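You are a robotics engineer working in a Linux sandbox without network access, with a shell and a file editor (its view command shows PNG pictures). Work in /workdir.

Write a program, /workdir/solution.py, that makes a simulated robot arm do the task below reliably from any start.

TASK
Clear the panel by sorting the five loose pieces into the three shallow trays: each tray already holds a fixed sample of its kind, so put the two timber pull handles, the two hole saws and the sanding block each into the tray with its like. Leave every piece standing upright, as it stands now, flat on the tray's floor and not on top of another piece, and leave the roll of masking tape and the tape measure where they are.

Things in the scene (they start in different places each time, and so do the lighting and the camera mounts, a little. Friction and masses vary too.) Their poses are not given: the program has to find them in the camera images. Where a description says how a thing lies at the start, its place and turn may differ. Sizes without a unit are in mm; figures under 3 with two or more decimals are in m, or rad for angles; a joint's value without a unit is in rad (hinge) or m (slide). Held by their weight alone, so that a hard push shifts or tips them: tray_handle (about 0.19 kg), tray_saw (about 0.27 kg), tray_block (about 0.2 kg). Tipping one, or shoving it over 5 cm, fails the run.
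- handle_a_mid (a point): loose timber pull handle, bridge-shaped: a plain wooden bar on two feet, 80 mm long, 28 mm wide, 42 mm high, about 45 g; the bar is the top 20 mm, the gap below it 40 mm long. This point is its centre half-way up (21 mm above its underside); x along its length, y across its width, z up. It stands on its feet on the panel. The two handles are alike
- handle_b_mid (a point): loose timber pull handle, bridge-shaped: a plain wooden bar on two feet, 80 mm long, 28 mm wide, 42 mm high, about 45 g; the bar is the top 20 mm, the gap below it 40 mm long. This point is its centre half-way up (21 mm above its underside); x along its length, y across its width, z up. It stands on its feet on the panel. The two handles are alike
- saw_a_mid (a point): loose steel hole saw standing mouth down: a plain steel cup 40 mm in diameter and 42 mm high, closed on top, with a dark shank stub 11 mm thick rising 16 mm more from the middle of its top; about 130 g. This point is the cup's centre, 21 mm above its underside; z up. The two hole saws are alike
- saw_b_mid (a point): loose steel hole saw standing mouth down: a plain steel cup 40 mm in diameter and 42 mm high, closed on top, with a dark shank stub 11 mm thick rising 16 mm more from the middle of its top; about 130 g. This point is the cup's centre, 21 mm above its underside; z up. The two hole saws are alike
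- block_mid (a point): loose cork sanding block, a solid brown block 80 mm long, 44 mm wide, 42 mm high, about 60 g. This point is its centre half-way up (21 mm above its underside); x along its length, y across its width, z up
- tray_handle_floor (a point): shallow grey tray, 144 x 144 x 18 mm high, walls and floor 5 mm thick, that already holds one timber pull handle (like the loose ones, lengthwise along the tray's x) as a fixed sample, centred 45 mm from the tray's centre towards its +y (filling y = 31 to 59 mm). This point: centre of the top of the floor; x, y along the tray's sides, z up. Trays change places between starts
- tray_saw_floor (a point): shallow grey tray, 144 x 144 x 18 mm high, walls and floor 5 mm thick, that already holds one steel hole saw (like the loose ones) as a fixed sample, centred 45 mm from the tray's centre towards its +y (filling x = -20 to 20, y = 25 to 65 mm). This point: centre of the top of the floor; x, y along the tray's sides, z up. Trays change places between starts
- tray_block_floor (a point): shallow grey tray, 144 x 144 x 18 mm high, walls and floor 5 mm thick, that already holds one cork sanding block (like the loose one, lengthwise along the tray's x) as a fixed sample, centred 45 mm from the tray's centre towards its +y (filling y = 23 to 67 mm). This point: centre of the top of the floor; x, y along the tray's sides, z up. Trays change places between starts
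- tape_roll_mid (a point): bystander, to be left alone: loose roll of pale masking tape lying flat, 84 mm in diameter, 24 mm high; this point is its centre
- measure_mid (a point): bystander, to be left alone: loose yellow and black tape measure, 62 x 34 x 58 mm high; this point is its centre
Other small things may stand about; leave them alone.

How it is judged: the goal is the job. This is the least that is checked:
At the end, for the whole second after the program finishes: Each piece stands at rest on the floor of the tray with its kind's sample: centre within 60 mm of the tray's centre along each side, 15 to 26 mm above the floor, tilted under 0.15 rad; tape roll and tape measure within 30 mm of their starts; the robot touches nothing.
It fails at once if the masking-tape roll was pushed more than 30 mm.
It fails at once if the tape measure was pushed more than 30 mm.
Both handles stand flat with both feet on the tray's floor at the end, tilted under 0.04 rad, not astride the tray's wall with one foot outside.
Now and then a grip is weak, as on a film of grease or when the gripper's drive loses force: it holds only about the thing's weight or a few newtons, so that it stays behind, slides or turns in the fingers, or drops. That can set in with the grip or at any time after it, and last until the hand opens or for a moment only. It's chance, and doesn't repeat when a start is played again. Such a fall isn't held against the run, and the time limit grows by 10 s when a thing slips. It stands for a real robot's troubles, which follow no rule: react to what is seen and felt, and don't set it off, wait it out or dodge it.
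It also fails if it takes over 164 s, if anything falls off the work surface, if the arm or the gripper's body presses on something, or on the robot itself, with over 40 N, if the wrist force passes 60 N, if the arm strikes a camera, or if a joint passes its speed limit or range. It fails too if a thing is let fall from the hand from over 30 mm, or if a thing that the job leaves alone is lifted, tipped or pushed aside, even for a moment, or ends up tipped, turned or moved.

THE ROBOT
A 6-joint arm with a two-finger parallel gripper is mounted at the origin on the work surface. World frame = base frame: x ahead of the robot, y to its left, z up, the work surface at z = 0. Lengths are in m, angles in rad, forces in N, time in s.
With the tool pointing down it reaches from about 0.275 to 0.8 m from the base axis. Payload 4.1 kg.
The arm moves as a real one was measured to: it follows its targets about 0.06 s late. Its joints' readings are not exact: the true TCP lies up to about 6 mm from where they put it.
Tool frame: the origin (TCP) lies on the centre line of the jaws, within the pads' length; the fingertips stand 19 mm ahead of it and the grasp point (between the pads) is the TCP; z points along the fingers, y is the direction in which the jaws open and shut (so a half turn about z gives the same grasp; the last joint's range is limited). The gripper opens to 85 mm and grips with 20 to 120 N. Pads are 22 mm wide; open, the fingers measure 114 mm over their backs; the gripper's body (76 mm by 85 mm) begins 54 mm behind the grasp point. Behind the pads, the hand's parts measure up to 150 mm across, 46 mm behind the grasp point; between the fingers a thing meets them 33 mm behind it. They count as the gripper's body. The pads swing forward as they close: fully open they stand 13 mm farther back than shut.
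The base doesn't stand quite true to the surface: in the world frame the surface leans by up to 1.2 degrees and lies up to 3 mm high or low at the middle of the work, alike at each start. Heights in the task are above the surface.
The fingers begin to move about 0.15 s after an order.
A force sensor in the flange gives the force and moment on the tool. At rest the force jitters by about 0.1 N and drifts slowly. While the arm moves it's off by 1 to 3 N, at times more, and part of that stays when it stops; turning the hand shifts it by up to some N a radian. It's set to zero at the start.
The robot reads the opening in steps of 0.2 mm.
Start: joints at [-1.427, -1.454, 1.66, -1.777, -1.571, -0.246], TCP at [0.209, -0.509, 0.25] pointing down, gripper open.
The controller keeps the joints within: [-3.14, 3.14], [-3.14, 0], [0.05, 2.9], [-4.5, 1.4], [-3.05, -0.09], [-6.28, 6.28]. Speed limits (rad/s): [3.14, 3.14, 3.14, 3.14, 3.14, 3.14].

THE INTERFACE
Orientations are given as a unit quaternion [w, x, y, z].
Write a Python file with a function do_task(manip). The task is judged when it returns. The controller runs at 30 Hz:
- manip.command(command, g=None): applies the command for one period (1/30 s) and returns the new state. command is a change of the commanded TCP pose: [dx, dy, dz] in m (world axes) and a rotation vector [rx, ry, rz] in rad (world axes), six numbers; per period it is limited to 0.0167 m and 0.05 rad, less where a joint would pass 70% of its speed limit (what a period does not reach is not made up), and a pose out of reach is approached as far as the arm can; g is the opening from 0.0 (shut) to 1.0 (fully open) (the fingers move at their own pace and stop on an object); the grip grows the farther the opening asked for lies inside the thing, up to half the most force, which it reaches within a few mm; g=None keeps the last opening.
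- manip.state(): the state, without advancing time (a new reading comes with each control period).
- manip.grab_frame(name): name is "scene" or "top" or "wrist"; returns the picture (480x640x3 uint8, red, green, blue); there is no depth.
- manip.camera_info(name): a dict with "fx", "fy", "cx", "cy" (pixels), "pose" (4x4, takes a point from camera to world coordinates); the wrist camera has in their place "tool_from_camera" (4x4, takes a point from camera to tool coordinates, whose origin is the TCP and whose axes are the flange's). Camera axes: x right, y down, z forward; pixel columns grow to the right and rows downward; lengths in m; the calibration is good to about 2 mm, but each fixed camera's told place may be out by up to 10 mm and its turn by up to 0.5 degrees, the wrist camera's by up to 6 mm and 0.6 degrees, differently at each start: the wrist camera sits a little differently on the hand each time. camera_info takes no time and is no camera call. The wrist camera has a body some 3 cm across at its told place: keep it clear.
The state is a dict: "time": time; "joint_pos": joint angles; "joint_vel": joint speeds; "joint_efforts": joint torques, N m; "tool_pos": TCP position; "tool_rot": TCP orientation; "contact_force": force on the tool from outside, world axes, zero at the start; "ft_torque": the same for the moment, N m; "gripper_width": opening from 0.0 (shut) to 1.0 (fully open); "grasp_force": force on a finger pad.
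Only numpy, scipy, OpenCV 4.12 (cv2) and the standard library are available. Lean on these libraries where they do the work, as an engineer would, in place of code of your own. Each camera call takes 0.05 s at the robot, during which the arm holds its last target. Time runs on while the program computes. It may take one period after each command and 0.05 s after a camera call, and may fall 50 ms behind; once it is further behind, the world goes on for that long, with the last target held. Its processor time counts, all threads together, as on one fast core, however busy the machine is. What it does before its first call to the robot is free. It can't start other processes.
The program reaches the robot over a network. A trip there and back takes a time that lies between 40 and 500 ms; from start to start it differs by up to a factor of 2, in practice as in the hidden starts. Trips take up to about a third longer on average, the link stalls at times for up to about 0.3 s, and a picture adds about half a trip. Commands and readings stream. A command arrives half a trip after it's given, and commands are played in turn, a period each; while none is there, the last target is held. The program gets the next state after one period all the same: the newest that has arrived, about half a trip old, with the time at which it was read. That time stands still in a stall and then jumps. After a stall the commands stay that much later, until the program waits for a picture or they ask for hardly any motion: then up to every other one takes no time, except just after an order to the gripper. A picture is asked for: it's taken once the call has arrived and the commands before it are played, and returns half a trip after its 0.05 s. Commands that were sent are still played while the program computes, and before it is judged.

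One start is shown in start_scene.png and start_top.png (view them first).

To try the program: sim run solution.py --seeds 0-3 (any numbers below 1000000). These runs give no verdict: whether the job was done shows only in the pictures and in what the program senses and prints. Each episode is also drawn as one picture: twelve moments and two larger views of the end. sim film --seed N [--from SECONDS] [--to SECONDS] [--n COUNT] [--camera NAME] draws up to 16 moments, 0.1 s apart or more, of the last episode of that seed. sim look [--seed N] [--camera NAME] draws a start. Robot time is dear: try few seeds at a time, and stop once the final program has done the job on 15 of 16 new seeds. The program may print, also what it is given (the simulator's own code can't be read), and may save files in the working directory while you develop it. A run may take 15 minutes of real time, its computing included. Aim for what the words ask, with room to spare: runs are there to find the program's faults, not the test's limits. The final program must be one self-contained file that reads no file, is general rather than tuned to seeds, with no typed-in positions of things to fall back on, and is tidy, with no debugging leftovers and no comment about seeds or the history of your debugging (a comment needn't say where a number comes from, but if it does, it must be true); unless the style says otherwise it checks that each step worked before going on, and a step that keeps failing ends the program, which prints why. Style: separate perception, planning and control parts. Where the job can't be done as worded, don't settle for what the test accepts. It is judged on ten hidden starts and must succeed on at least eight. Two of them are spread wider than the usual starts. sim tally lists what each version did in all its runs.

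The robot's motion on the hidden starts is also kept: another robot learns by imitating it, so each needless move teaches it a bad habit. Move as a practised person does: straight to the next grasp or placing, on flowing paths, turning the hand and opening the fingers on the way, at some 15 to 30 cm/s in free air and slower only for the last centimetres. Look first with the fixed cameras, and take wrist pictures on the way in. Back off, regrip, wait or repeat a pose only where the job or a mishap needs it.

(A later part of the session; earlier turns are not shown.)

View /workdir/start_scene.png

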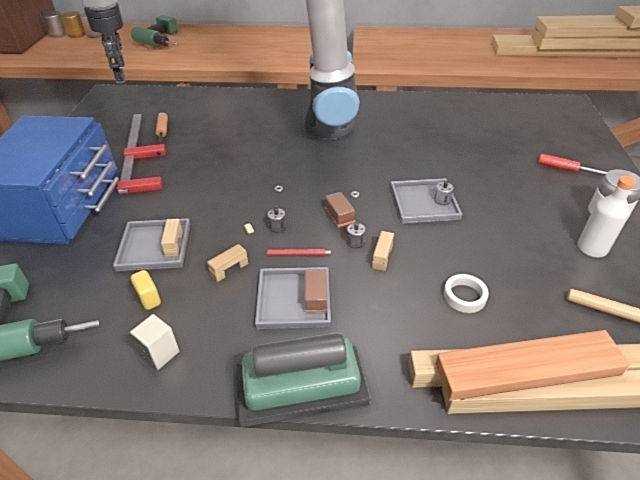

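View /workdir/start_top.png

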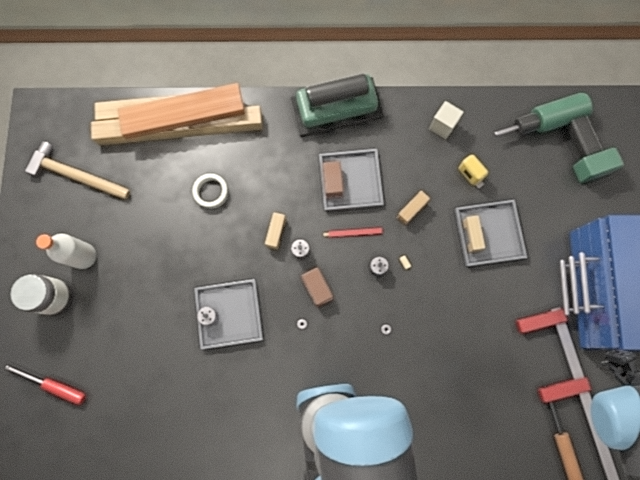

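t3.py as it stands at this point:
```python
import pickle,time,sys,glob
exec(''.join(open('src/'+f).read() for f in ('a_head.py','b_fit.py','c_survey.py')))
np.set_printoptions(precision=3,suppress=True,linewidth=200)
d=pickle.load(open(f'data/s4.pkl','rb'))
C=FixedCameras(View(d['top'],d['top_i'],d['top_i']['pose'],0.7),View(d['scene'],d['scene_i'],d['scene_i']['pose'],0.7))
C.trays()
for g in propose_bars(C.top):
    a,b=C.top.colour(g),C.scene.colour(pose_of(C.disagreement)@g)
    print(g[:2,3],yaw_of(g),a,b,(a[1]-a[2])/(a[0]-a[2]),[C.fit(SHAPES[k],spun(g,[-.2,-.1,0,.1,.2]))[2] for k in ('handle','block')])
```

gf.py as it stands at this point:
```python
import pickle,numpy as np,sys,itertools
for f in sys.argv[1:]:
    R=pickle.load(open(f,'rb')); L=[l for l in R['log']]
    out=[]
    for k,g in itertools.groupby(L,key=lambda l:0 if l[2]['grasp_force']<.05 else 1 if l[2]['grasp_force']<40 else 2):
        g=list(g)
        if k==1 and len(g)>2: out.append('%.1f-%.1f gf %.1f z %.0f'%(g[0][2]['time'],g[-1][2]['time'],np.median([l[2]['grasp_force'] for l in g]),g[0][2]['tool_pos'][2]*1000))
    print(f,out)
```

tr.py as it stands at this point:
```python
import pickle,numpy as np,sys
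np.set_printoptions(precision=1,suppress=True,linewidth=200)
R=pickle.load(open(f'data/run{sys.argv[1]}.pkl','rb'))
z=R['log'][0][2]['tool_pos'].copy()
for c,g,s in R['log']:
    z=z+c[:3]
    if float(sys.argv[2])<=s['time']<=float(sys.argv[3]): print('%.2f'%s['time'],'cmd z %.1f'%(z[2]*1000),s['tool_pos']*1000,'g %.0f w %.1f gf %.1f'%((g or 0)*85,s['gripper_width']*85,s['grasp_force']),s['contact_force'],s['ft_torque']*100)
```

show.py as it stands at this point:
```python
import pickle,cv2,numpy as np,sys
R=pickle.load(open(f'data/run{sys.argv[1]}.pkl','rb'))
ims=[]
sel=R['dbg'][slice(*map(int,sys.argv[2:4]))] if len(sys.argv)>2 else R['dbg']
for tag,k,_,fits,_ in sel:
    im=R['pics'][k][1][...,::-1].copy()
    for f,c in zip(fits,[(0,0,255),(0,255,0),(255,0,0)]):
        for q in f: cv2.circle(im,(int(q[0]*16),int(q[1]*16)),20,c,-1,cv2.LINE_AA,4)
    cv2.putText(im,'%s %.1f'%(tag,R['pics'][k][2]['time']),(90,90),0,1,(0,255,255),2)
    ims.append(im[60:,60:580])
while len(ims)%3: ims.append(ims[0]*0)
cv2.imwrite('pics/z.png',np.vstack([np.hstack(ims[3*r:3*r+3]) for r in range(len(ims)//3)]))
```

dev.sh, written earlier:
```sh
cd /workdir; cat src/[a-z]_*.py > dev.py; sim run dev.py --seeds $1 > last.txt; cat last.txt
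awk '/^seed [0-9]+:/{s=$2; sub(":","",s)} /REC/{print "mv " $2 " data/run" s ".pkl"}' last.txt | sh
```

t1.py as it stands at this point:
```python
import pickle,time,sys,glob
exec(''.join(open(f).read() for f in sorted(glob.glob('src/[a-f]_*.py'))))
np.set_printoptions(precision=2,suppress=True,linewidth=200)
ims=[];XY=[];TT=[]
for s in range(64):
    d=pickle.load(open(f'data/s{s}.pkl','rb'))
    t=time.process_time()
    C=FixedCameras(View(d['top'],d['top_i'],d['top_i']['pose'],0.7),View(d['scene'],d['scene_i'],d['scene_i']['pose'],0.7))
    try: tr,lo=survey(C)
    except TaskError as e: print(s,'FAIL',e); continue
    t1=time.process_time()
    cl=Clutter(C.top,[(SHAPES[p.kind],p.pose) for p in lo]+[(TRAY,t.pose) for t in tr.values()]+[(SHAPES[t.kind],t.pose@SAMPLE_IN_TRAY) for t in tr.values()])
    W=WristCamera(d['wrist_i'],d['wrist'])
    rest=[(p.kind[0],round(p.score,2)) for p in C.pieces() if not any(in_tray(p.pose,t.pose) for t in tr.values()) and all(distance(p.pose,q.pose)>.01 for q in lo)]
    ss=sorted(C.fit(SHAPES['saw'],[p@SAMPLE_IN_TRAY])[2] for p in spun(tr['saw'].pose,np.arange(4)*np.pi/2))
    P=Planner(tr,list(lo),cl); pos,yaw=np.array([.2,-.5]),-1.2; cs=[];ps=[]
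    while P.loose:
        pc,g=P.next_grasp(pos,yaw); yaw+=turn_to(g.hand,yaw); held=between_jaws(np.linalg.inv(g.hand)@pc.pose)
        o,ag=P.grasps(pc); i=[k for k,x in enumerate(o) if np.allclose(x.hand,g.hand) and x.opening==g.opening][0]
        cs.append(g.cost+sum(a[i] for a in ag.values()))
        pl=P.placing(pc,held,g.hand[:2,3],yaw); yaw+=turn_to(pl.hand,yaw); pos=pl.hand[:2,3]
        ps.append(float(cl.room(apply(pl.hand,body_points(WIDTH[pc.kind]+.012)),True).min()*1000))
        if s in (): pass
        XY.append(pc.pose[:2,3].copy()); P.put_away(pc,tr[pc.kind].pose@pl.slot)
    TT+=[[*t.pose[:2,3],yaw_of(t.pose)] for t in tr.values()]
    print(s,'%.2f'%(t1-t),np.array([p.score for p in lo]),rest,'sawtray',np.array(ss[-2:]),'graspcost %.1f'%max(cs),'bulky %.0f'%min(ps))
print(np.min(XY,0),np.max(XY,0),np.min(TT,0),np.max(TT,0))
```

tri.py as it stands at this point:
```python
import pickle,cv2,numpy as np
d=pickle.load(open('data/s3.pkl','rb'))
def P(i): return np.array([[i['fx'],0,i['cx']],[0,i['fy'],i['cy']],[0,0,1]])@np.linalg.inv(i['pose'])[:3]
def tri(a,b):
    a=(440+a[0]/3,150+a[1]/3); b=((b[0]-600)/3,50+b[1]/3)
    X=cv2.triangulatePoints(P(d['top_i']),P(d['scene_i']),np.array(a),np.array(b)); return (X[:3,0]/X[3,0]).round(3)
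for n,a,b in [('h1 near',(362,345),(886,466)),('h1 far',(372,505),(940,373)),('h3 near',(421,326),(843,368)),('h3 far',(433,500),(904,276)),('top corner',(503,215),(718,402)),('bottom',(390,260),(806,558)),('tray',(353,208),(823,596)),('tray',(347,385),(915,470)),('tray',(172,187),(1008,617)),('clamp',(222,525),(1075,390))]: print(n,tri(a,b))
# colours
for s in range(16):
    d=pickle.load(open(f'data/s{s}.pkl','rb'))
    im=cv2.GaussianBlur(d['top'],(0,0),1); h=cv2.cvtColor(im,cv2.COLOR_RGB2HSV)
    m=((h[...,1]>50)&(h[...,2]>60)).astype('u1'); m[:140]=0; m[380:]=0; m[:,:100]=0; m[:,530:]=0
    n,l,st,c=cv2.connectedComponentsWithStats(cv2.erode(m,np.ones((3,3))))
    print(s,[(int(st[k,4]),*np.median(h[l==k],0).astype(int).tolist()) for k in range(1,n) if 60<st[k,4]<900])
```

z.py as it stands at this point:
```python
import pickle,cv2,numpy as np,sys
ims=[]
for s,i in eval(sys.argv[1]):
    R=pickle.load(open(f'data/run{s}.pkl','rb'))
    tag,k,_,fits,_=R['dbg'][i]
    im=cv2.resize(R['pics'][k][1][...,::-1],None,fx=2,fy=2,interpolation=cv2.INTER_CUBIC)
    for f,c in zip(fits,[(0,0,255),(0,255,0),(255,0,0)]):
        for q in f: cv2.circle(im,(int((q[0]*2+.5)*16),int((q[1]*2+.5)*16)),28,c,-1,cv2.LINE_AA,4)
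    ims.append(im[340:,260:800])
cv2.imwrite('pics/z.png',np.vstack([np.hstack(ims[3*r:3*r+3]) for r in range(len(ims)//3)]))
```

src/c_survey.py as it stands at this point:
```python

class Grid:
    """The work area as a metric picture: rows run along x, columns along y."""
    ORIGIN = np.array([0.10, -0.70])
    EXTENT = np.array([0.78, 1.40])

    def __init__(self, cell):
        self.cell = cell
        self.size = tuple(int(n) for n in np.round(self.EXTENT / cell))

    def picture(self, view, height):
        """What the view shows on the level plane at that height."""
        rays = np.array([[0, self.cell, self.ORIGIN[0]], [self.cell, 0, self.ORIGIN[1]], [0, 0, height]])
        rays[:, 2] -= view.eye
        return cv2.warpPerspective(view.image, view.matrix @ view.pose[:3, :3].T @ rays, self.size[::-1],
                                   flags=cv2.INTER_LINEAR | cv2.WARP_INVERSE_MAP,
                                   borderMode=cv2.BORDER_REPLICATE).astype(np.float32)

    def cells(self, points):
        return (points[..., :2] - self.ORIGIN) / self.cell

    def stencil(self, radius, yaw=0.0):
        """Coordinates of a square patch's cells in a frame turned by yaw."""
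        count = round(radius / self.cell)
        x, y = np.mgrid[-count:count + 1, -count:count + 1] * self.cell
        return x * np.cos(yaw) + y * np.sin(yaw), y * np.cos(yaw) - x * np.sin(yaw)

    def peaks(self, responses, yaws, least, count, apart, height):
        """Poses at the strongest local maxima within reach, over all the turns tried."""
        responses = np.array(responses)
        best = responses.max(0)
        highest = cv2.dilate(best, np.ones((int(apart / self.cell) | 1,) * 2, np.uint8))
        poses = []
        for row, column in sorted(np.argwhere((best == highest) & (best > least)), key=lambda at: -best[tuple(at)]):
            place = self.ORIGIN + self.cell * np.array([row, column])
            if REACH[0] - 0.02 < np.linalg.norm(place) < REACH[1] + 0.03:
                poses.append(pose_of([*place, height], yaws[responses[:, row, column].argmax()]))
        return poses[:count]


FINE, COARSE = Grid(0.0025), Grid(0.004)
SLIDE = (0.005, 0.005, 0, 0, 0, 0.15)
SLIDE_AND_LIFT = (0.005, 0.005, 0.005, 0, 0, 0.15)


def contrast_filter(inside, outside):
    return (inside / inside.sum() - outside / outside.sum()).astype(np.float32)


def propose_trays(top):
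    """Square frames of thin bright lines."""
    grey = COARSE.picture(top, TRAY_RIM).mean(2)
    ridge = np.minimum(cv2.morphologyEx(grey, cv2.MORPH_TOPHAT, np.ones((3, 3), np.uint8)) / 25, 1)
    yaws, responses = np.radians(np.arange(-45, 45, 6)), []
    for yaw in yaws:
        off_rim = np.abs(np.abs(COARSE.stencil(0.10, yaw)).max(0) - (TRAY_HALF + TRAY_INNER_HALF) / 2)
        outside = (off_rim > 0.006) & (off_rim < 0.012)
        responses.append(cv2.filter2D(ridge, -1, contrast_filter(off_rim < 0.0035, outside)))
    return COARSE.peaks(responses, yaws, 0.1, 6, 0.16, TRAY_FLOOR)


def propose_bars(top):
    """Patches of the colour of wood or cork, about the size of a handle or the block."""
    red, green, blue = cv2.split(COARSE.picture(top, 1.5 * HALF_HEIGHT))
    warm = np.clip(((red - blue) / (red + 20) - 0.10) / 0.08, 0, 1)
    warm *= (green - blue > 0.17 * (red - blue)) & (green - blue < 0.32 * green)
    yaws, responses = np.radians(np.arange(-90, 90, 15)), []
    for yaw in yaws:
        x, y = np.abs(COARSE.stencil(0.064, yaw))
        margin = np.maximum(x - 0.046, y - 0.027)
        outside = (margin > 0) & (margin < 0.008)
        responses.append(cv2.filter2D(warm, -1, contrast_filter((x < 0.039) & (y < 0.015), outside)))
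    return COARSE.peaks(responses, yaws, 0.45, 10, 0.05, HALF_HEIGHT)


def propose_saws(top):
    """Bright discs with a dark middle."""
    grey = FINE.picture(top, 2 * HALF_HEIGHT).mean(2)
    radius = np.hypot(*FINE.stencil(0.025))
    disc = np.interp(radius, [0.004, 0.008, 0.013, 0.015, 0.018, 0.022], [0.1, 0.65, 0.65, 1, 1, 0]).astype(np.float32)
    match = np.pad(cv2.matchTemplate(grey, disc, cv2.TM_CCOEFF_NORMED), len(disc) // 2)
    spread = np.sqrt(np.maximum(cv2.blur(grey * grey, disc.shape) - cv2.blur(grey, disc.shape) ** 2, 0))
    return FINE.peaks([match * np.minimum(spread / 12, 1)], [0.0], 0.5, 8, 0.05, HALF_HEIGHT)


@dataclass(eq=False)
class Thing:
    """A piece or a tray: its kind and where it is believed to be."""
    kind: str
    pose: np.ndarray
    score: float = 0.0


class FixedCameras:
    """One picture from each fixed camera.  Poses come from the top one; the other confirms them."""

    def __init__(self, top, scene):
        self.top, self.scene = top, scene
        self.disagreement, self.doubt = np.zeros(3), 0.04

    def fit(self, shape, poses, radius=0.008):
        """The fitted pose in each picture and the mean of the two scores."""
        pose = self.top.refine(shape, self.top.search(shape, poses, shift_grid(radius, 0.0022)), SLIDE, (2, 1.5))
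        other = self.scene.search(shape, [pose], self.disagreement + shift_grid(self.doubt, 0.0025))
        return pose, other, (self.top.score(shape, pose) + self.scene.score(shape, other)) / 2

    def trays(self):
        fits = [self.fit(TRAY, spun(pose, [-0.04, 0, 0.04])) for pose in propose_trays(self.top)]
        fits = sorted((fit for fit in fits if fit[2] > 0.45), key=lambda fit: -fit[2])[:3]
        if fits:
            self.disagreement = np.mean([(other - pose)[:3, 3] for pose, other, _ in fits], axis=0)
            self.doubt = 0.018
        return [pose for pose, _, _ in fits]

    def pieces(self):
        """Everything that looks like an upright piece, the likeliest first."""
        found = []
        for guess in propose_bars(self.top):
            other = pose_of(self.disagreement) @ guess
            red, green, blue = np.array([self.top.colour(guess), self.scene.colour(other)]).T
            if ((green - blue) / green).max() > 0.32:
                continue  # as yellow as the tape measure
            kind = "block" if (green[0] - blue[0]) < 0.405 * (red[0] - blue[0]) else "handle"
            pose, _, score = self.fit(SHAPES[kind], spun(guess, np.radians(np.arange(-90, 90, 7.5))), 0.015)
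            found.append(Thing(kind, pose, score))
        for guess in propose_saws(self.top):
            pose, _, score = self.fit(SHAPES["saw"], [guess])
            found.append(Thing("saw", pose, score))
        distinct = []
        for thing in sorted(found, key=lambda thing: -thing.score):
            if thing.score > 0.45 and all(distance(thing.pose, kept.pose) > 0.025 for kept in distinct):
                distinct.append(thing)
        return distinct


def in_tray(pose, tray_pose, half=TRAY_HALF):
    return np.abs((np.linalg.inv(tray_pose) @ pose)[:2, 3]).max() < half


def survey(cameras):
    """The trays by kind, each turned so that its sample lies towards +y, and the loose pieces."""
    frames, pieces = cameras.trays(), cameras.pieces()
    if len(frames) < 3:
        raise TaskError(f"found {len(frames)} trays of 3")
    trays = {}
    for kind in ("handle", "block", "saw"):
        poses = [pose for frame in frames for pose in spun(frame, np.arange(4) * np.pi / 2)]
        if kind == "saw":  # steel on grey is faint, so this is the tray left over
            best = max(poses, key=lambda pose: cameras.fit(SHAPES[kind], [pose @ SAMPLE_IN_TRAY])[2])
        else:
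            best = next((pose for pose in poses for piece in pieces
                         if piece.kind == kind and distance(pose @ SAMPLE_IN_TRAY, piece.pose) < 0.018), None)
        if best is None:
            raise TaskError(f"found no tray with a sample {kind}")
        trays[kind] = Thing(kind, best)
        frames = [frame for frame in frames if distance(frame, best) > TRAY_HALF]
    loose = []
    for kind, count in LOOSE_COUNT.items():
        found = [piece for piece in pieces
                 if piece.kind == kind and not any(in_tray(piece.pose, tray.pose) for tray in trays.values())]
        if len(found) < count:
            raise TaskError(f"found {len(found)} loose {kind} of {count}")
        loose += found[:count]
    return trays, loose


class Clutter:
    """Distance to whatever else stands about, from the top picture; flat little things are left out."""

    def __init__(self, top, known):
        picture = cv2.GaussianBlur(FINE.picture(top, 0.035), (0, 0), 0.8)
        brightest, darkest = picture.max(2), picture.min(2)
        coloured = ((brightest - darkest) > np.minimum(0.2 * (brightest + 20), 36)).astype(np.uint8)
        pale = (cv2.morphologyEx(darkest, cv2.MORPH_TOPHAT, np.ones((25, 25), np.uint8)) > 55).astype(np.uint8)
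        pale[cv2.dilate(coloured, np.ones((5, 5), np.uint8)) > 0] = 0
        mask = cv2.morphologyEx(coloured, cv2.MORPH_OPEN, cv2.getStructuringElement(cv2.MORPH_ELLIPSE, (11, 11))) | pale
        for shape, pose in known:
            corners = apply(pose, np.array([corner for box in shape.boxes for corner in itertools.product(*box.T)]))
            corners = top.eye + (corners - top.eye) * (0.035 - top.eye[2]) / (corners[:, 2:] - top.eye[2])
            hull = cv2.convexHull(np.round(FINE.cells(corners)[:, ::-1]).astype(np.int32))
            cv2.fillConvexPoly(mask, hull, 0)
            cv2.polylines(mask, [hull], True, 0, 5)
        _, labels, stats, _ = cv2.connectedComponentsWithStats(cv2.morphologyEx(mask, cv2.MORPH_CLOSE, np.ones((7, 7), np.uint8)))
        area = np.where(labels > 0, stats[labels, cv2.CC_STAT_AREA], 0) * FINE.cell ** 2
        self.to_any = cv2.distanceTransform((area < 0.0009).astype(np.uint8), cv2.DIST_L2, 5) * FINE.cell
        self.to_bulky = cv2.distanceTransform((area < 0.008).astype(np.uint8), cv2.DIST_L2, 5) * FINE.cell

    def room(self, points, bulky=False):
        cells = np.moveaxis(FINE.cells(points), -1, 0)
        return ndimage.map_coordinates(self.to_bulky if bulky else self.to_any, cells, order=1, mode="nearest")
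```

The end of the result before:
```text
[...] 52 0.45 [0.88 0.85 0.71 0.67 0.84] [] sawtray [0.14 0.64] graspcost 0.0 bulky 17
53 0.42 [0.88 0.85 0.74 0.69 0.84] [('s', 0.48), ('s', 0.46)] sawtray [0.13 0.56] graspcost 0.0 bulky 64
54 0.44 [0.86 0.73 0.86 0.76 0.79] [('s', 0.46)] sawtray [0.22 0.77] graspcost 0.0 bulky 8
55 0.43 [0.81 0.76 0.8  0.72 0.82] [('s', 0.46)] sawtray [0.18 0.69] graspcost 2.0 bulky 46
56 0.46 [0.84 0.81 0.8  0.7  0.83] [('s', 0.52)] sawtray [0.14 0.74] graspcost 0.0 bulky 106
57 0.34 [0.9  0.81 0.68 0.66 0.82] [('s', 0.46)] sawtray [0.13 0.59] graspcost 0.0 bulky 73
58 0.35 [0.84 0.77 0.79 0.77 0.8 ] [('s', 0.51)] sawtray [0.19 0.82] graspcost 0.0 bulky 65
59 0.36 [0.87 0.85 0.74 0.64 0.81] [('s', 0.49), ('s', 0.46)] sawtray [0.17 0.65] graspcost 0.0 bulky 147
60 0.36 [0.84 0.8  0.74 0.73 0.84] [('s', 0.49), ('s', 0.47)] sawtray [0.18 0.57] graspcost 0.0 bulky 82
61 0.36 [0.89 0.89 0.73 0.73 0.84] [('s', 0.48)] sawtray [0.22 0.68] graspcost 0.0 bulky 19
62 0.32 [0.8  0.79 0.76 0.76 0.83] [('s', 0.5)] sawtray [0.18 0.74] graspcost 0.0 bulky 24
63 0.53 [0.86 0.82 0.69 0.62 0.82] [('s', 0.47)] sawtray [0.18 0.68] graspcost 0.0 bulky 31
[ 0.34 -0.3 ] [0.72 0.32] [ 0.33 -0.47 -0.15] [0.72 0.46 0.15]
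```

```bash
cd /workdir; cat > t3.py <<'E'
import pickle,time,sys,glob
exec(''.join(open(f).read() for f in sorted(glob.glob('src/[a-f]_*.py'))))
np.set_printoptions(precision=3,suppress=True,linewidth=200)
ims=[]
for s in (32,44,54,55):
  d=pickle.load(open(f'data/s{s}.pkl','rb'))
  C=FixedCameras(View(d['top'],d['top_i'],d['top_i']['pose'],0.7),View(d['scene'],d['scene_i'],d['scene_i']['pose'],0.7))
  im=FINE.picture(C.top,.035)[...,::-1].astype('u1').copy()
  if s==32:
    for g in propose_trays(C.top):
        a,b,c=C.fit(TRAY,spun(g,[-.04,0,.04]));print(g[:2,3],yaw_of(g),C.top.score(TRAY,a),C.scene.score(TRAY,b))
  else:
    tr,lo=survey(C)
    cl=Clutter(C.top,[(SHAPES[p.kind],p.pose) for p in lo]+[(TRAY,t.pose) for t in tr.values()]+[(SHAPES[t.kind],t.pose@SAMPLE_IN_TRAY) for t in tr.values()])
    im[(cl.to_any>0)&(cl.to_any<.003)]=(255,0,255)
  ims.append(cv2.resize(im,None,fx=1.6,fy=1.6))
cv2.imwrite('pics/z.png',np.vstack([np.hstack(ims[:2]),np.hstack(ims[2:])]))
E
python3 t3.py
```

View /workdir/pics/z.png

```text
[ 0.544 -0.44 ] 0.05235987755982989 0.8629261255264282 0.7788549065589905
[ 0.708 -0.048] 0.05235987755982989 0.8453001976013184 0.857002317905426
[ 0.444 -0.552] 0.05235987755982989 0.12377676367759705 0.15156422555446625
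[0.592 0.076] 0.2617993877991494 0.24949824810028076 0.2543509304523468
[0.46  0.032] 0.2617993877991494 0.20828181505203247 0.2789531946182251
[ 0.56 -0.58] 0.05235987755982989 0.22999094426631927 0.14711086452007294
```

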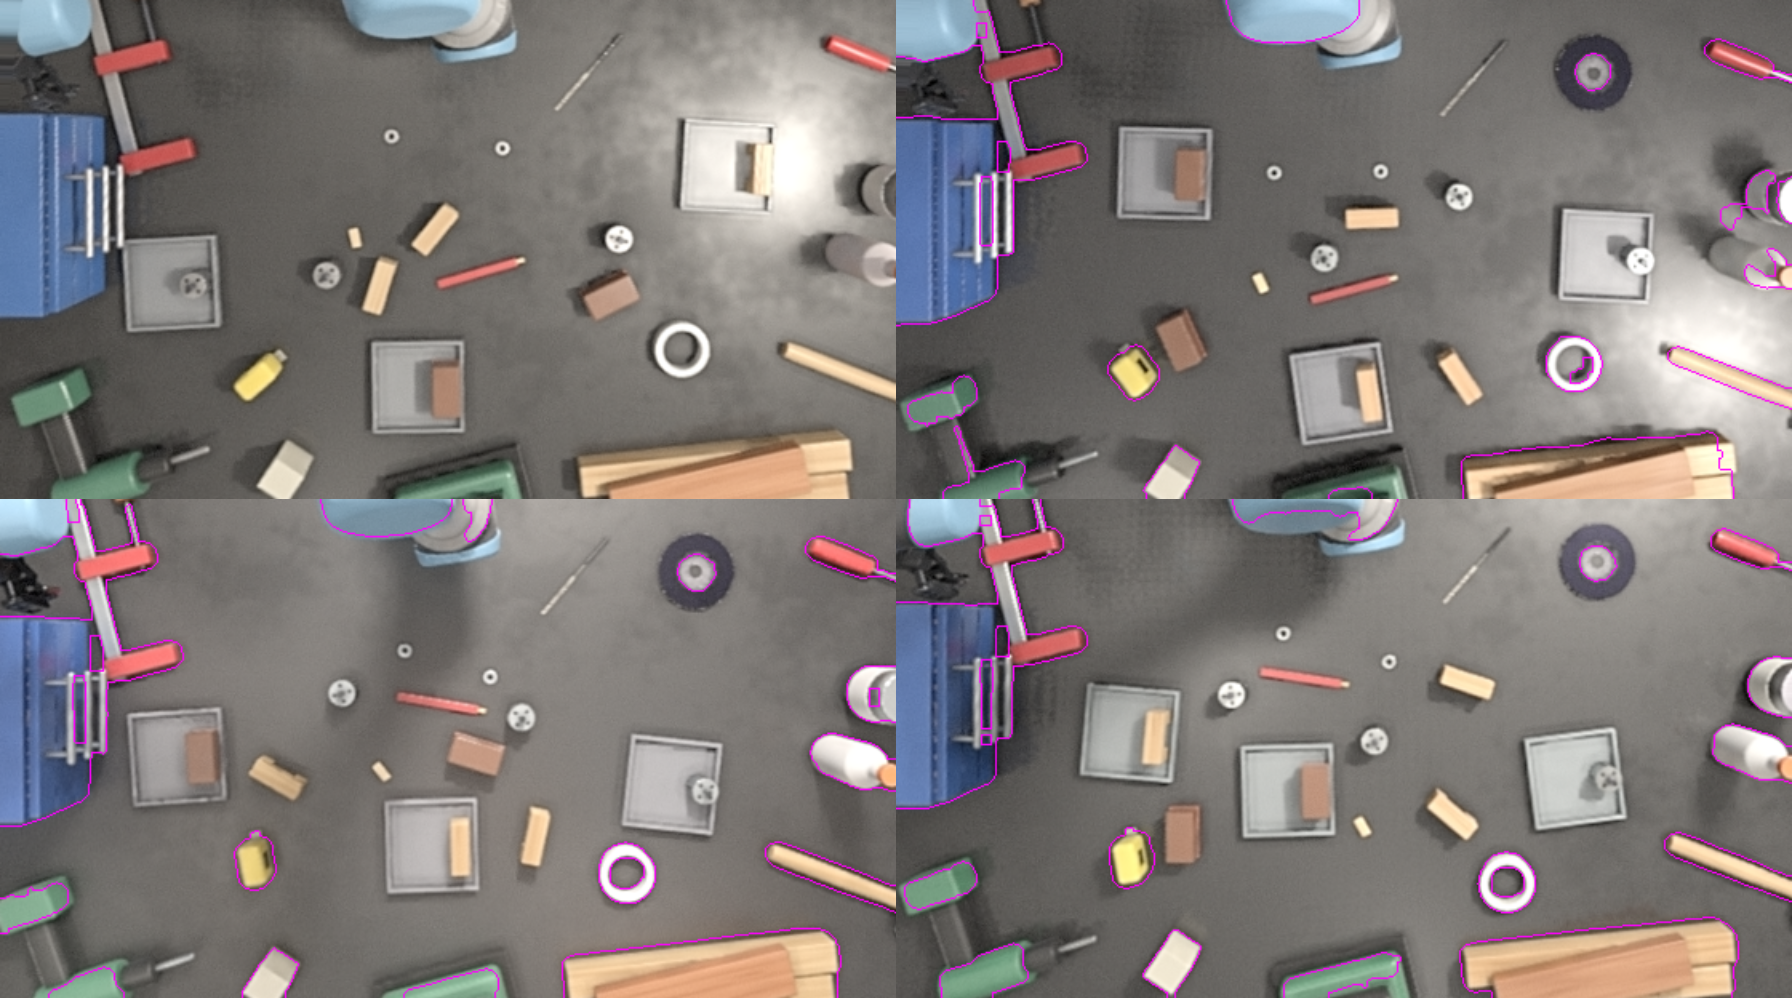

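```bash
cd /workdir; python3 - <<'E'
p='/workdir/src/c_survey.py';s=open(p).read()
a=s.index('    """Square frames of thin');b=s.index("def propose_bars")
s=s[:a]+'''    """Square frames of edges."""
    grey = FINE.picture(top, TRAY_RIM).mean(2)
    gx, gy = (cv2.Sobel(grey, cv2.CV_32F, *order, scale=1 / 8) for order in ((0, 1), (1, 0)))
    energy = gx * gx + gy * gy + 25
    square, diagonal = (cv2.resize(part / energy, COARSE.size[::-1], interpolation=cv2.INTER_AREA)
                        for part in (gx * gx - gy * gy, 2 * gx * gy))
    yaws, responses = np.radians(np.arange(-45, 45, 6)), []
    for yaw in yaws:
        x, y = np.abs(COARSE.stencil(0.10, yaw))
        rim = np.abs(np.maximum(x, y) - (TRAY_HALF + TRAY_INNER_HALF) / 2) < 0.005
        across_x = cv2.addWeighted(square, np.cos(2 * yaw), diagonal, np.sin(2 * yaw), 0)
        responses.append(cv2.filter2D(across_x, -1, (np.sign(x - y) * rim / rim.sum()).astype(np.float32)))
    return [pose for pose, _ in COARSE.peaks(responses, yaws, 0.1, 7, 0.16, TRAY_FLOOR)]


'''+s[b:]
s=s.replace("poses.append(pose_of([*place, height], yaws[responses[:, row, column].argmax()]))","poses.append((pose_of([*place, height], yaws[responses[:, row, column].argmax()]), best[row, column]))")
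s=s.replace('"""Poses at the strongest local maxima within reach, over all the turns tried."""','"""Poses and strengths of the highest local maxima within reach, over all the turns tried."""')
s=s.replace("return COARSE.peaks(responses, yaws, 0.45, 10, 0.05, HALF_HEIGHT)","return [pose for pose, _ in COARSE.peaks(responses, yaws, 0.45, 10, 0.05, HALF_HEIGHT)]")
s=s.replace('"""Bright discs with a dark middle."""','"""Bright discs with a dark middle, each with its likeness."""')
s=s.replace("for guess in propose_saws(self.top):","for guess, likeness in propose_saws(self.top):").replace('Thing("saw", pose, score)','Thing("saw", pose, (score + likeness) / 2)')
s=s.replace("thing.score > 0.45 and","thing.score > 0.5 and")
a=s.index("def contrast_filter");b=s.index("def propose_trays")
s=s[:a]+s[b:]
s=s.replace('''        outside = (margin > 0) & (margin < 0.008)
        responses.append(cv2.filter2D(warm, -1, contrast_filter((x < 0.039) & (y < 0.015), outside)))''','''        inside, outside = (x < 0.039) & (y < 0.015), (margin > 0) & (margin < 0.008)
        responses.append(cv2.filter2D(warm, -1, (inside / inside.sum() - outside / outside.sum()).astype(np.float32)))''')
open(p,'w').write(s)
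E
OMP_NUM_THREADS=1 python3 t1.py | cut -c1-110 | awk 'NR%4==1 || /FAIL/'; python3 - <<'E'
import pickle,time,sys,glob
exec(''.join(open(f).read() for f in sorted(glob.glob('/workdir/src/[a-f]_*.py'))))
m=[];gap=[]
for s in range(64):
    d=pickle.load(open(f'/workdir/data/s{s}.pkl','rb'))
    C=FixedCameras(View(d['top'],d['top_i'],d['top_i']['pose'],0.7),View(d['scene'],d['scene_i'],d['scene_i']['pose'],0.7))
    sc=[C.fit(TRAY,spun(g,[-.04,0,.04]))[2] for g in propose_trays(C.top)]
    m.append([min(sc[:3]),max(sc[3:])])
    tr,lo=survey(C); S=[p.score for p in C.pieces() if p.kind=='saw' and not any(in_tray(p.pose,t.pose) for t in tr.values())]+[0]; gap.append(S[1]-S[2])
print(np.min(m,0),np.max(m,0),np.sort(gap)[:5])
E
```

```bash
cd /workdir; sh dev.sh 32,44,54,55,10,11,15,17 | grep -vE " (pick|held|place) " ; python3 gf.py data/run{32,44,54,55,10,11,15,17}.pkl
```

```text
0 0.45 [0.83 0.81 0.79 0.75 0.84] [('s', np.float32(0.61)), ('s', np.float32(0.56)), ('s', np.float32(0.53))] 
4 0.51 [0.8  0.79 0.86 0.85 0.81] [('s', np.float32(0.56)), ('s', np.float32(0.54))] sawtray [0.14 0.75] grasp
8 0.33 [0.84 0.76 0.85 0.83 0.85] [('s', np.float32(0.55)), ('s', np.float32(0.53))] sawtray [0.21 0.67] grasp
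12 0.32 [0.85 0.83 0.8  0.8  0.85] [('s', np.float32(0.55)), ('s', np.float32(0.52))] sawtray [0.17 0.72] gras
16 0.39 [0.89 0.8  0.83 0.78 0.83] [('s', np.float32(0.56)), ('s', np.float32(0.52))] sawtray [0.18 0.66] gras
20 0.55 [0.77 0.75 0.86 0.78 0.83] [('s', np.float32(0.55)), ('s', np.float32(0.53))] sawtray [0.12 0.69] gras
24 0.56 [0.84 0.82 0.83 0.83 0.84] [('s', np.float32(0.53))] sawtray [0.17 0.66] graspcost 0.0 bulky 115
28 0.49 [0.91 0.9  0.83 0.75 0.82] [('s', np.float32(0.52)), ('s', np.float32(0.51))] sawtray [0.12 0.55] gras
32 FAIL found no tray with a sample handle
36 0.33 [0.9  0.87 0.81 0.78 0.84] [('s', np.float32(0.54))] sawtray [0.15 0.73] graspcost 0.0 bulky 19
40 0.33 [0.88 0.83 0.8  0.77 0.84] [('s', np.float32(0.61)), ('s', np.float32(0.55))] sawtray [0.19 0.58] gras
44 0.51 [0.9  0.84 0.81 0.81 0.85] [('s', np.float32(0.55)), ('s', np.float32(0.53))] sawtray [0.19 0.72] gras
48 0.31 [0.84 0.82 0.77 0.75 0.82] [('s', np.float32(0.57)), ('s', np.float32(0.54))] sawtray [0.2  0.61] gras
52 0.30 [0.88 0.85 0.81 0.78 0.84] [('s', np.float32(0.54)), ('s', np.float32(0.51))] sawtray [0.14 0.64] gras
56 0.30 [0.84 0.81 0.85 0.8  0.83] [('s', np.float32(0.56)), ('s', np.float32(0.56)), ('s', np.float32(0.53))]
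60 0.32 [0.84 0.8  0.81 0.8  0.84] [('s', np.float32(0.57)), ('s', np.float32(0.53))] sawtray [0.18 0.57] gras
[ 0.34 -0.3 ] [0.72 0.32] [ 0.33 -0.47 -0.15] [0.72 0.46 0.15]
Traceback (most recent call last):
  File "<stdin>", line 9, in <module>
  File "<string>", line 452, in survey
TaskError: found no tray with a sample handle
```

```text
seed 32: ran (1.97 s, 0.25 s of it while the program computed)
  peaks (forces smoothed over 0.04 s; joint_speed as a share of its limit): {'wrist_N': 0.02, 'joint_speed': 0.0}
  printed:
    stopped: found no tray with a sample handle
    REC /workdir/data/r_981652.pkl
seed 44: ran (36.03 s, 1.1 s of it while the program computed)
  peaks (forces smoothed over 0.04 s; joint_speed as a share of its limit): {'wrist_N': 27.38, 'joint_speed': 0.58}
  printed:
      7.4 after -3.55 0.81 [-1.31 -0.22 -2.1 ]
     13.7 after 1.25 0.84 [-0.05  0.93  0.24]
     20.4 after 26.39 0.77 [ 3.94 -2.64 -0.41]
    handle: may not stand flat in the tray
     21.5 search 0.86
     21.5 found [755.59 -19.61  23.76] 0.03
     28.2 after -2.21 0.66 [ 0.18  1.11 -2.99]
     33.9 after 1.42 0.58 [ 0.26 -0.71  2.71]
    REC /workdir/data/r_408668.pkl
seed 54: ran (35.9 s, 0.59 s of it while the program computed)
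  peaks (forces smoothed over 0.04 s; joint_speed as a share of its limit): {'wrist_N': 15.89, 'joint_speed': 0.44}
  printed:
      8.2 after -1.0 0.61 [ 0.17  0.11 -0.75]
     14.2 after 0.9 0.61 [-1.18  1.36 -0.65]
     20.5 after 0.62 0.79 [-0.26 -0.15  1.4 ]
     27.4 after -2.08 0.81 [-0.47 -0.12 -1.55]
     33.8 after -2.5 0.76 [-0.04 -0.92  0.33]
    REC /workdir/data/r_253825.pkl
seed 55: ran (36.0 s, 0.63 s of it while the program computed)
  peaks (forces smoothed over 0.04 s; joint_speed as a share of its limit): {'wrist_N': 17.63, 'joint_speed': 0.49}
  printed:
      7.6 after 1.03 0.59 [-0.24  1.84 -1.41]
     14.9 after 0.32 0.82 [-0.21 -0.33  1.56]
     20.8 after 0.27 0.7 [ 0.65 -0.39 -2.05]
     27.1 after 0.85 0.68 [ 0.97 -0.12 -0.4 ]
     33.9 after -1.36 0.77 [-0.47 -0.92  1.68]
    REC /workdir/data/r_615181.pkl
seed 10: ran (32.95 s, 0.71 s of it while the program computed)
  peaks (forces smoothed over 0.04 s; joint_speed as a share of its limit): {'wrist_N': 15.67, 'joint_speed': 0.48}
  printed:
      7.1 after 1.01 0.68 [-0.1   1.82 -0.36]
     12.4 after 0.34 0.67 [-0.16  0.94 -0.54]
     18.5 after 2.82 0.71 [-1.24  0.02  0.11]
     25.2 after 1.35 0.78 [0.2  0.22 0.5 ]
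     30.9 after -0.67 0.76 [-0.31 -2.26 -0.93]
    REC /workdir/data/r_110449.pkl
seed 11: ran (34.18 s, 0.61 s of it while the program computed)
  peaks (forces smoothed over 0.04 s; joint_speed as a share of its limit): {'wrist_N': 30.32, 'joint_speed': 0.38}
  printed:
      7.2 after -1.76 0.67 [-0.05  0.12 -1.67]
     13.5 after -0.0 0.88 [ 0.01  0.31 -0.45]
     19.8 after 1.33 0.87 [0.23 0.56 0.63]
     25.8 after 0.42 0.83 [ 0.52 -0.26 -1.61]
     32.1 after 0.83 0.68 [ 1.1  -0.02 -0.15]
    REC /workdir/data/r_877991.pkl
seed 15: ran (22.19 s, 1.45 s of it while the program computed)
  peaks (forces smoothed over 0.04 s; joint_speed as a share of its limit): {'wrist_N': 20.44, 'joint_speed': 0.35}
  printed:
      8.5 after 0.09 0.64 [-0.42  1.86 -1.91]
     14.2 after 27.13 0.22 [-5.11 -0.17 -0.21]
    saw: may not stand flat in the tray
     15.1 search 0.74
     15.1 found [ 498.15 -444.91   24.9 ] 0.06
    saw: the hand bumped into something
     17.0 search 0.8
     17.0 found [ 497.67 -444.87   24.18] 0.07
    saw: the hand bumped into something
     19.0 search 0.75
     19.0 found [ 497.87 -444.84   24.33] 0.07
    saw: the hand bumped into something
     20.9 search 0.76
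     20.9 found [ 497.55 -445.03   24.11] 0.08
    stopped: the saw went wrong 4 times
    REC /workdir/data/r_359542.pkl
seed 17: ran (34.63 s, 0.67 s of it while the program computed)
  peaks (forces smoothed over 0.04 s; joint_speed as a share of its limit): {'wrist_N': 20.25, 'joint_speed': 0.5}
  printed:
      6.8 after 0.1 0.72 [ 0.42  1.76 -2.09]
     14.0 after -1.07 0.76 [ 0.15 -0.27 -0.74]
     20.8 after 1.32 0.77 [ 0.45 -0.01  0.48]
     26.5 after 1.76 0.76 [-0.52  0.4  -0.53]
     32.6 after 0.97 0.57 [ 0.24 -0.08  1.16]
    REC /workdir/data/r_961432.pkl
seed 10 drawn, picture: /workdir/pics/film_105_10.png
seed 11 drawn, picture: /workdir/pics/film_105_11.png
seed 15 drawn, picture: /workdir/pics/film_105_15.png
seed 17 drawn, picture: /workdir/pics/film_105_17.png
seed 44 drawn, picture: /workdir/pics/film_105_44.png
seed 54 drawn, picture: /workdir/pics/film_105_54.png
seed 55 drawn, picture: /workdir/pics/film_105_55.png
8 run
data/run32.pkl []
data/run44.pkl []
data/run54.pkl []
data/run55.pkl []
data/run10.pkl []
data/run11.pkl []
data/run15.pkl ['5.6-5.7 gf 13.6 z 127']
data/run17.pkl ['3.7-6.6 gf 30.8 z 47', '11.1-11.2 gf 5.5 z 128']
```

```bash
cd /workdir; python3 tr.py 44 19.2 20.3 | awk 'NR%2'; echo; python3 tr.py 15 13.0 14.0 | awk 'NR%2'; python3 tr.py 15 15.6 16.2 | awk 'NR%2'; grep -A40 "seed 15:" last.txt | head -14; python3 show.py 15 4 13; cp pics/z.png pics/z1.png; python3 show.py 44 8 14
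```

View /workdir/pics/z1.png

View /workdir/pics/z.png

```text
19.20 cmd z 105.7 [746.9 -15.9 111.6] g 18 w 26.8 gf 60.4 [ 0.7 -0.7  0.3] [-1.2 -1.1 -2.2]
19.27 cmd z 97.4 [746.8 -15.6 107.8] g 18 w 26.8 gf 60.4 [ 0.9 -1.1  0.9] [-1.1 -1.8 -1.2]
19.33 cmd z 86.6 [746.8 -15.3 100.8] g 18 w 26.8 gf 60.4 [ 0.8 -0.7  0.4] [-0.5  1.1 -0.8]
19.40 cmd z 74.6 [746.7 -15.2  90.7] g 18 w 26.8 gf 60.4 [ 0.7 -0.9  1. ] [ 1.2 -0.8 -1.6]
19.43 cmd z 63.3 [746.6 -15.2  84.8] g 18 w 26.8 gf 60.4 [ 0.9 -1.2  0.3] [-0.5 -2.5 -2. ]
19.43 cmd z 54.3 [746.6 -15.2  84.8] g 18 w 26.8 gf 60.4 [ 0.9 -1.2  0.3] [-0.5 -2.5 -2. ]
19.60 cmd z 48.5 [746.1 -15.1  67.8] g 18 w 26.8 gf 60.4 [ 0.1 -0.4 -0.6] [-1.3 -1.4  1. ]
19.67 cmd z 45.8 [746.6 -15.1  67.6] g 18 w 26.8 gf 60.4 [ 0.3 -0.2  3.8] [-0.9  0.9 -1.8]
19.73 cmd z 67.6 [746.9 -15.2  60.2] g 40 w 26.8 gf 60.4 [-0.1  0.  -0.5] [-1.1  0.  -3.3]
19.80 cmd z 67.6 [746.4 -15.1  51.7] g 40 w 26.8 gf 60.4 [-0.   0.1 -0.8] [-2.4  0.5  0.5]
19.87 cmd z 67.6 [746.3 -15.1  46.8] g 40 w 26.8 gf 60.4 [ 0.4 -0.6 -1.2] [-0.7  0.2 -0.3]
19.93 cmd z 67.6 [745.1 -15.   54.6] g 40 w 26.8 gf 60.4 [-0.2 -1.1  3. ] [-0.1 15.7 -0.8]
20.00 cmd z 67.6 [747.1 -15.3  63. ] g 40 w 26.8 gf 60.4 [ 0.5 -0.9  1.8] [-2.9 -3.1 -0.4]
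20.07 cmd z 67.6 [746.7 -15.2  62.9] g 40 w 29.2 gf 0.0 [ 0.2 -0.5 -0.3] [ 0.6  2.2 -2.8]
20.13 cmd z 67.6 [746.5 -15.2  62.5] g 40 w 38.6 gf 0.0 [ 0.4 -0.6 -0.1] [-2.  -0.2 -1.7]

13.00 cmd z 119.8 [ 516.9 -454.1  119.7] g 30 w 38.1 gf 60.3 [-1.8 -0.9 -0.9] [-12.6   1.7   1.2]
13.26 cmd z 119.5 [ 516.8 -454.6  119.7] g 30 w 38.1 gf 60.3 [-1.8  0.2 -0.5] [-0.2 -5.5  1.2]
13.32 cmd z 117.3 [ 516.8 -454.6  119.6] g 30 w 38.1 gf 60.3 [-1.7  0.  -0.2] [ 2.6 -6.6  0.1]
13.39 cmd z 112.1 [ 516.5 -454.7  118.2] g 30 w 38.1 gf 60.3 [-2.2  0.4 -0.2] [ 0.1 -7.2  2. ]
13.46 cmd z 103.3 [ 515.8 -455.   114.2] g 30 w 38.1 gf 60.2 [-2.2 -0.   0.6] [-1.8 -7.6  0.4]
13.53 cmd z 91.8 [ 515.  -455.2  106.6] g 30 w 38.1 gf 60.2 [-2.3  0.2 -0.5] [-2.5 -8.3  1.5]
13.59 cmd z 79.1 [ 514.8 -455.3   96.1] g 30 w 38.1 gf 60.2 [-1.7 -0.5 -0.8] [-0.1 -9.6  2.9]
13.66 cmd z 67.2 [ 514.6 -455.3   83.6] g 30 w 38.1 gf 60.2 [-1.6 -0.4 -0.8] [-0.8 -9.5  0.8]
13.72 cmd z 57.6 [ 514.6 -455.1   71.1] g 30 w 38.1 gf 57.9 [ 1.1 36.5 44.9] [313.8 114.7 -39.8]
13.79 cmd z 71.1 [ 514.9 -454.7   61.6] g 52 w 38.1 gf 61.2 [-0.8 -2.2 -7. ] [-33.7 -28.2   1.6]
13.86 cmd z 71.1 [ 514.1 -453.8   67. ] g 52 w 38.0 gf 68.7 [ 3.  18.6 -3.1] [300.4 -83.8  -3.2]
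13.93 cmd z 71.1 [ 515.1 -454.2   70.8] g 52 w 38.0 gf 68.8 [ 0.2 13.7  5. ] [206.2 -35.1 -26.9]
13.99 cmd z 71.1 [ 515.2 -454.4   71.4] g 52 w 42.7 gf 0.0 [1.8 8.8 2. ] [136.8 -66.5  -0.4]
15.62 cmd z 121.0 [ 503.4 -450.   123.4] g 60 w 60.0 gf 0.0 [-1.6 -0.2  0.8] [ 2.7 -4.7  2.9]
15.69 cmd z 115.6 [ 503.4 -450.1  122. ] g 60 w 60.0 gf 0.0 [-1.9 -0.1  0.9] [ 1.9 -4.8  3. ]
15.76 cmd z 106.6 [ 503.2 -450.1  117.9] g 60 w 60.0 gf 0.0 [-2.3 -0.   0.6] [ 2.2 -5.9  0.5]
15.82 cmd z 94.9 [ 503.1 -450.1  110.2] g 60 w 60.0 gf 0.0 [-1.8  0.8  1.6] [ 1.8 -6.7  1.2]
15.89 cmd z 81.9 [ 503.  -450.    99.3] g 60 w 60.0 gf 0.0 [-1.7  0.9  1.4] [ 1.8 -4.3  2.7]
15.96 cmd z 69.7 [ 502.9 -449.9   86.6] g 60 w 60.0 gf 0.0 [-2.7 -1.3  1.1] [ 0.2 -5.   3.6]
16.02 cmd z 59.9 [ 502.8 -449.8   73.8] g 60 w 60.0 gf 0.0 [-3.  -1.8  0.6] [ 1.4 -7.1  1.9]
16.09 cmd z 53.6 [ 503.  -449.2   63.1] g 60 w 60.0 gf 0.0 [-4.7 28.7 15.2] [384.4  63.2 -69.2]
16.16 cmd z 54.3 [ 503.1 -449.    55.6] g 60 w 60.0 gf 0.0 [-3.  -0.4 -1.3] [-0.6  0.8 -0.3]
seed 15: ran (22.19 s, 1.45 s of it while the program computed)
  peaks (forces smoothed over 0.04 s; joint_speed as a share of its limit): {'wrist_N': 20.44, 'joint_speed': 0.35}
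  printed:
      3.0 pick saw 0.72 [-1.32  0.69 -2.1 ] [443.18 -48.12  18.9 ] 0.0
      6.3 held 0.48 0.69 [ 2.85 -0.39 -0.1 ] [ 1.74 -0.08 -3.42] 0.02
      6.4 place saw 0.97 [ 7.18 -5.77  7.65] [ 551.49 -434.88   10.56] 1.63
      8.5 after 0.09 0.64 [-0.42  1.86 -1.91]
     10.3 pick saw 0.77 [-1.73  3.94 -3.54] [ 647.59 -188.42   19.1 ] 0.0
     13.1 held 0.51 0.67 [0.68 0.07 0.13] [ 2.94 -0.1   2.98] 0.02
     13.2 place saw 0.98 [ 0.14 -1.19 -0.37] [ 550.67 -434.88    8.89] 1.47
     14.2 after 27.13 0.22 [-5.11 -0.17 -0.21]
    saw: may not stand flat in the tray
     15.1 search 0.74
     15.1 found [ 498.15 -444.91   24.9 ] 0.06
```

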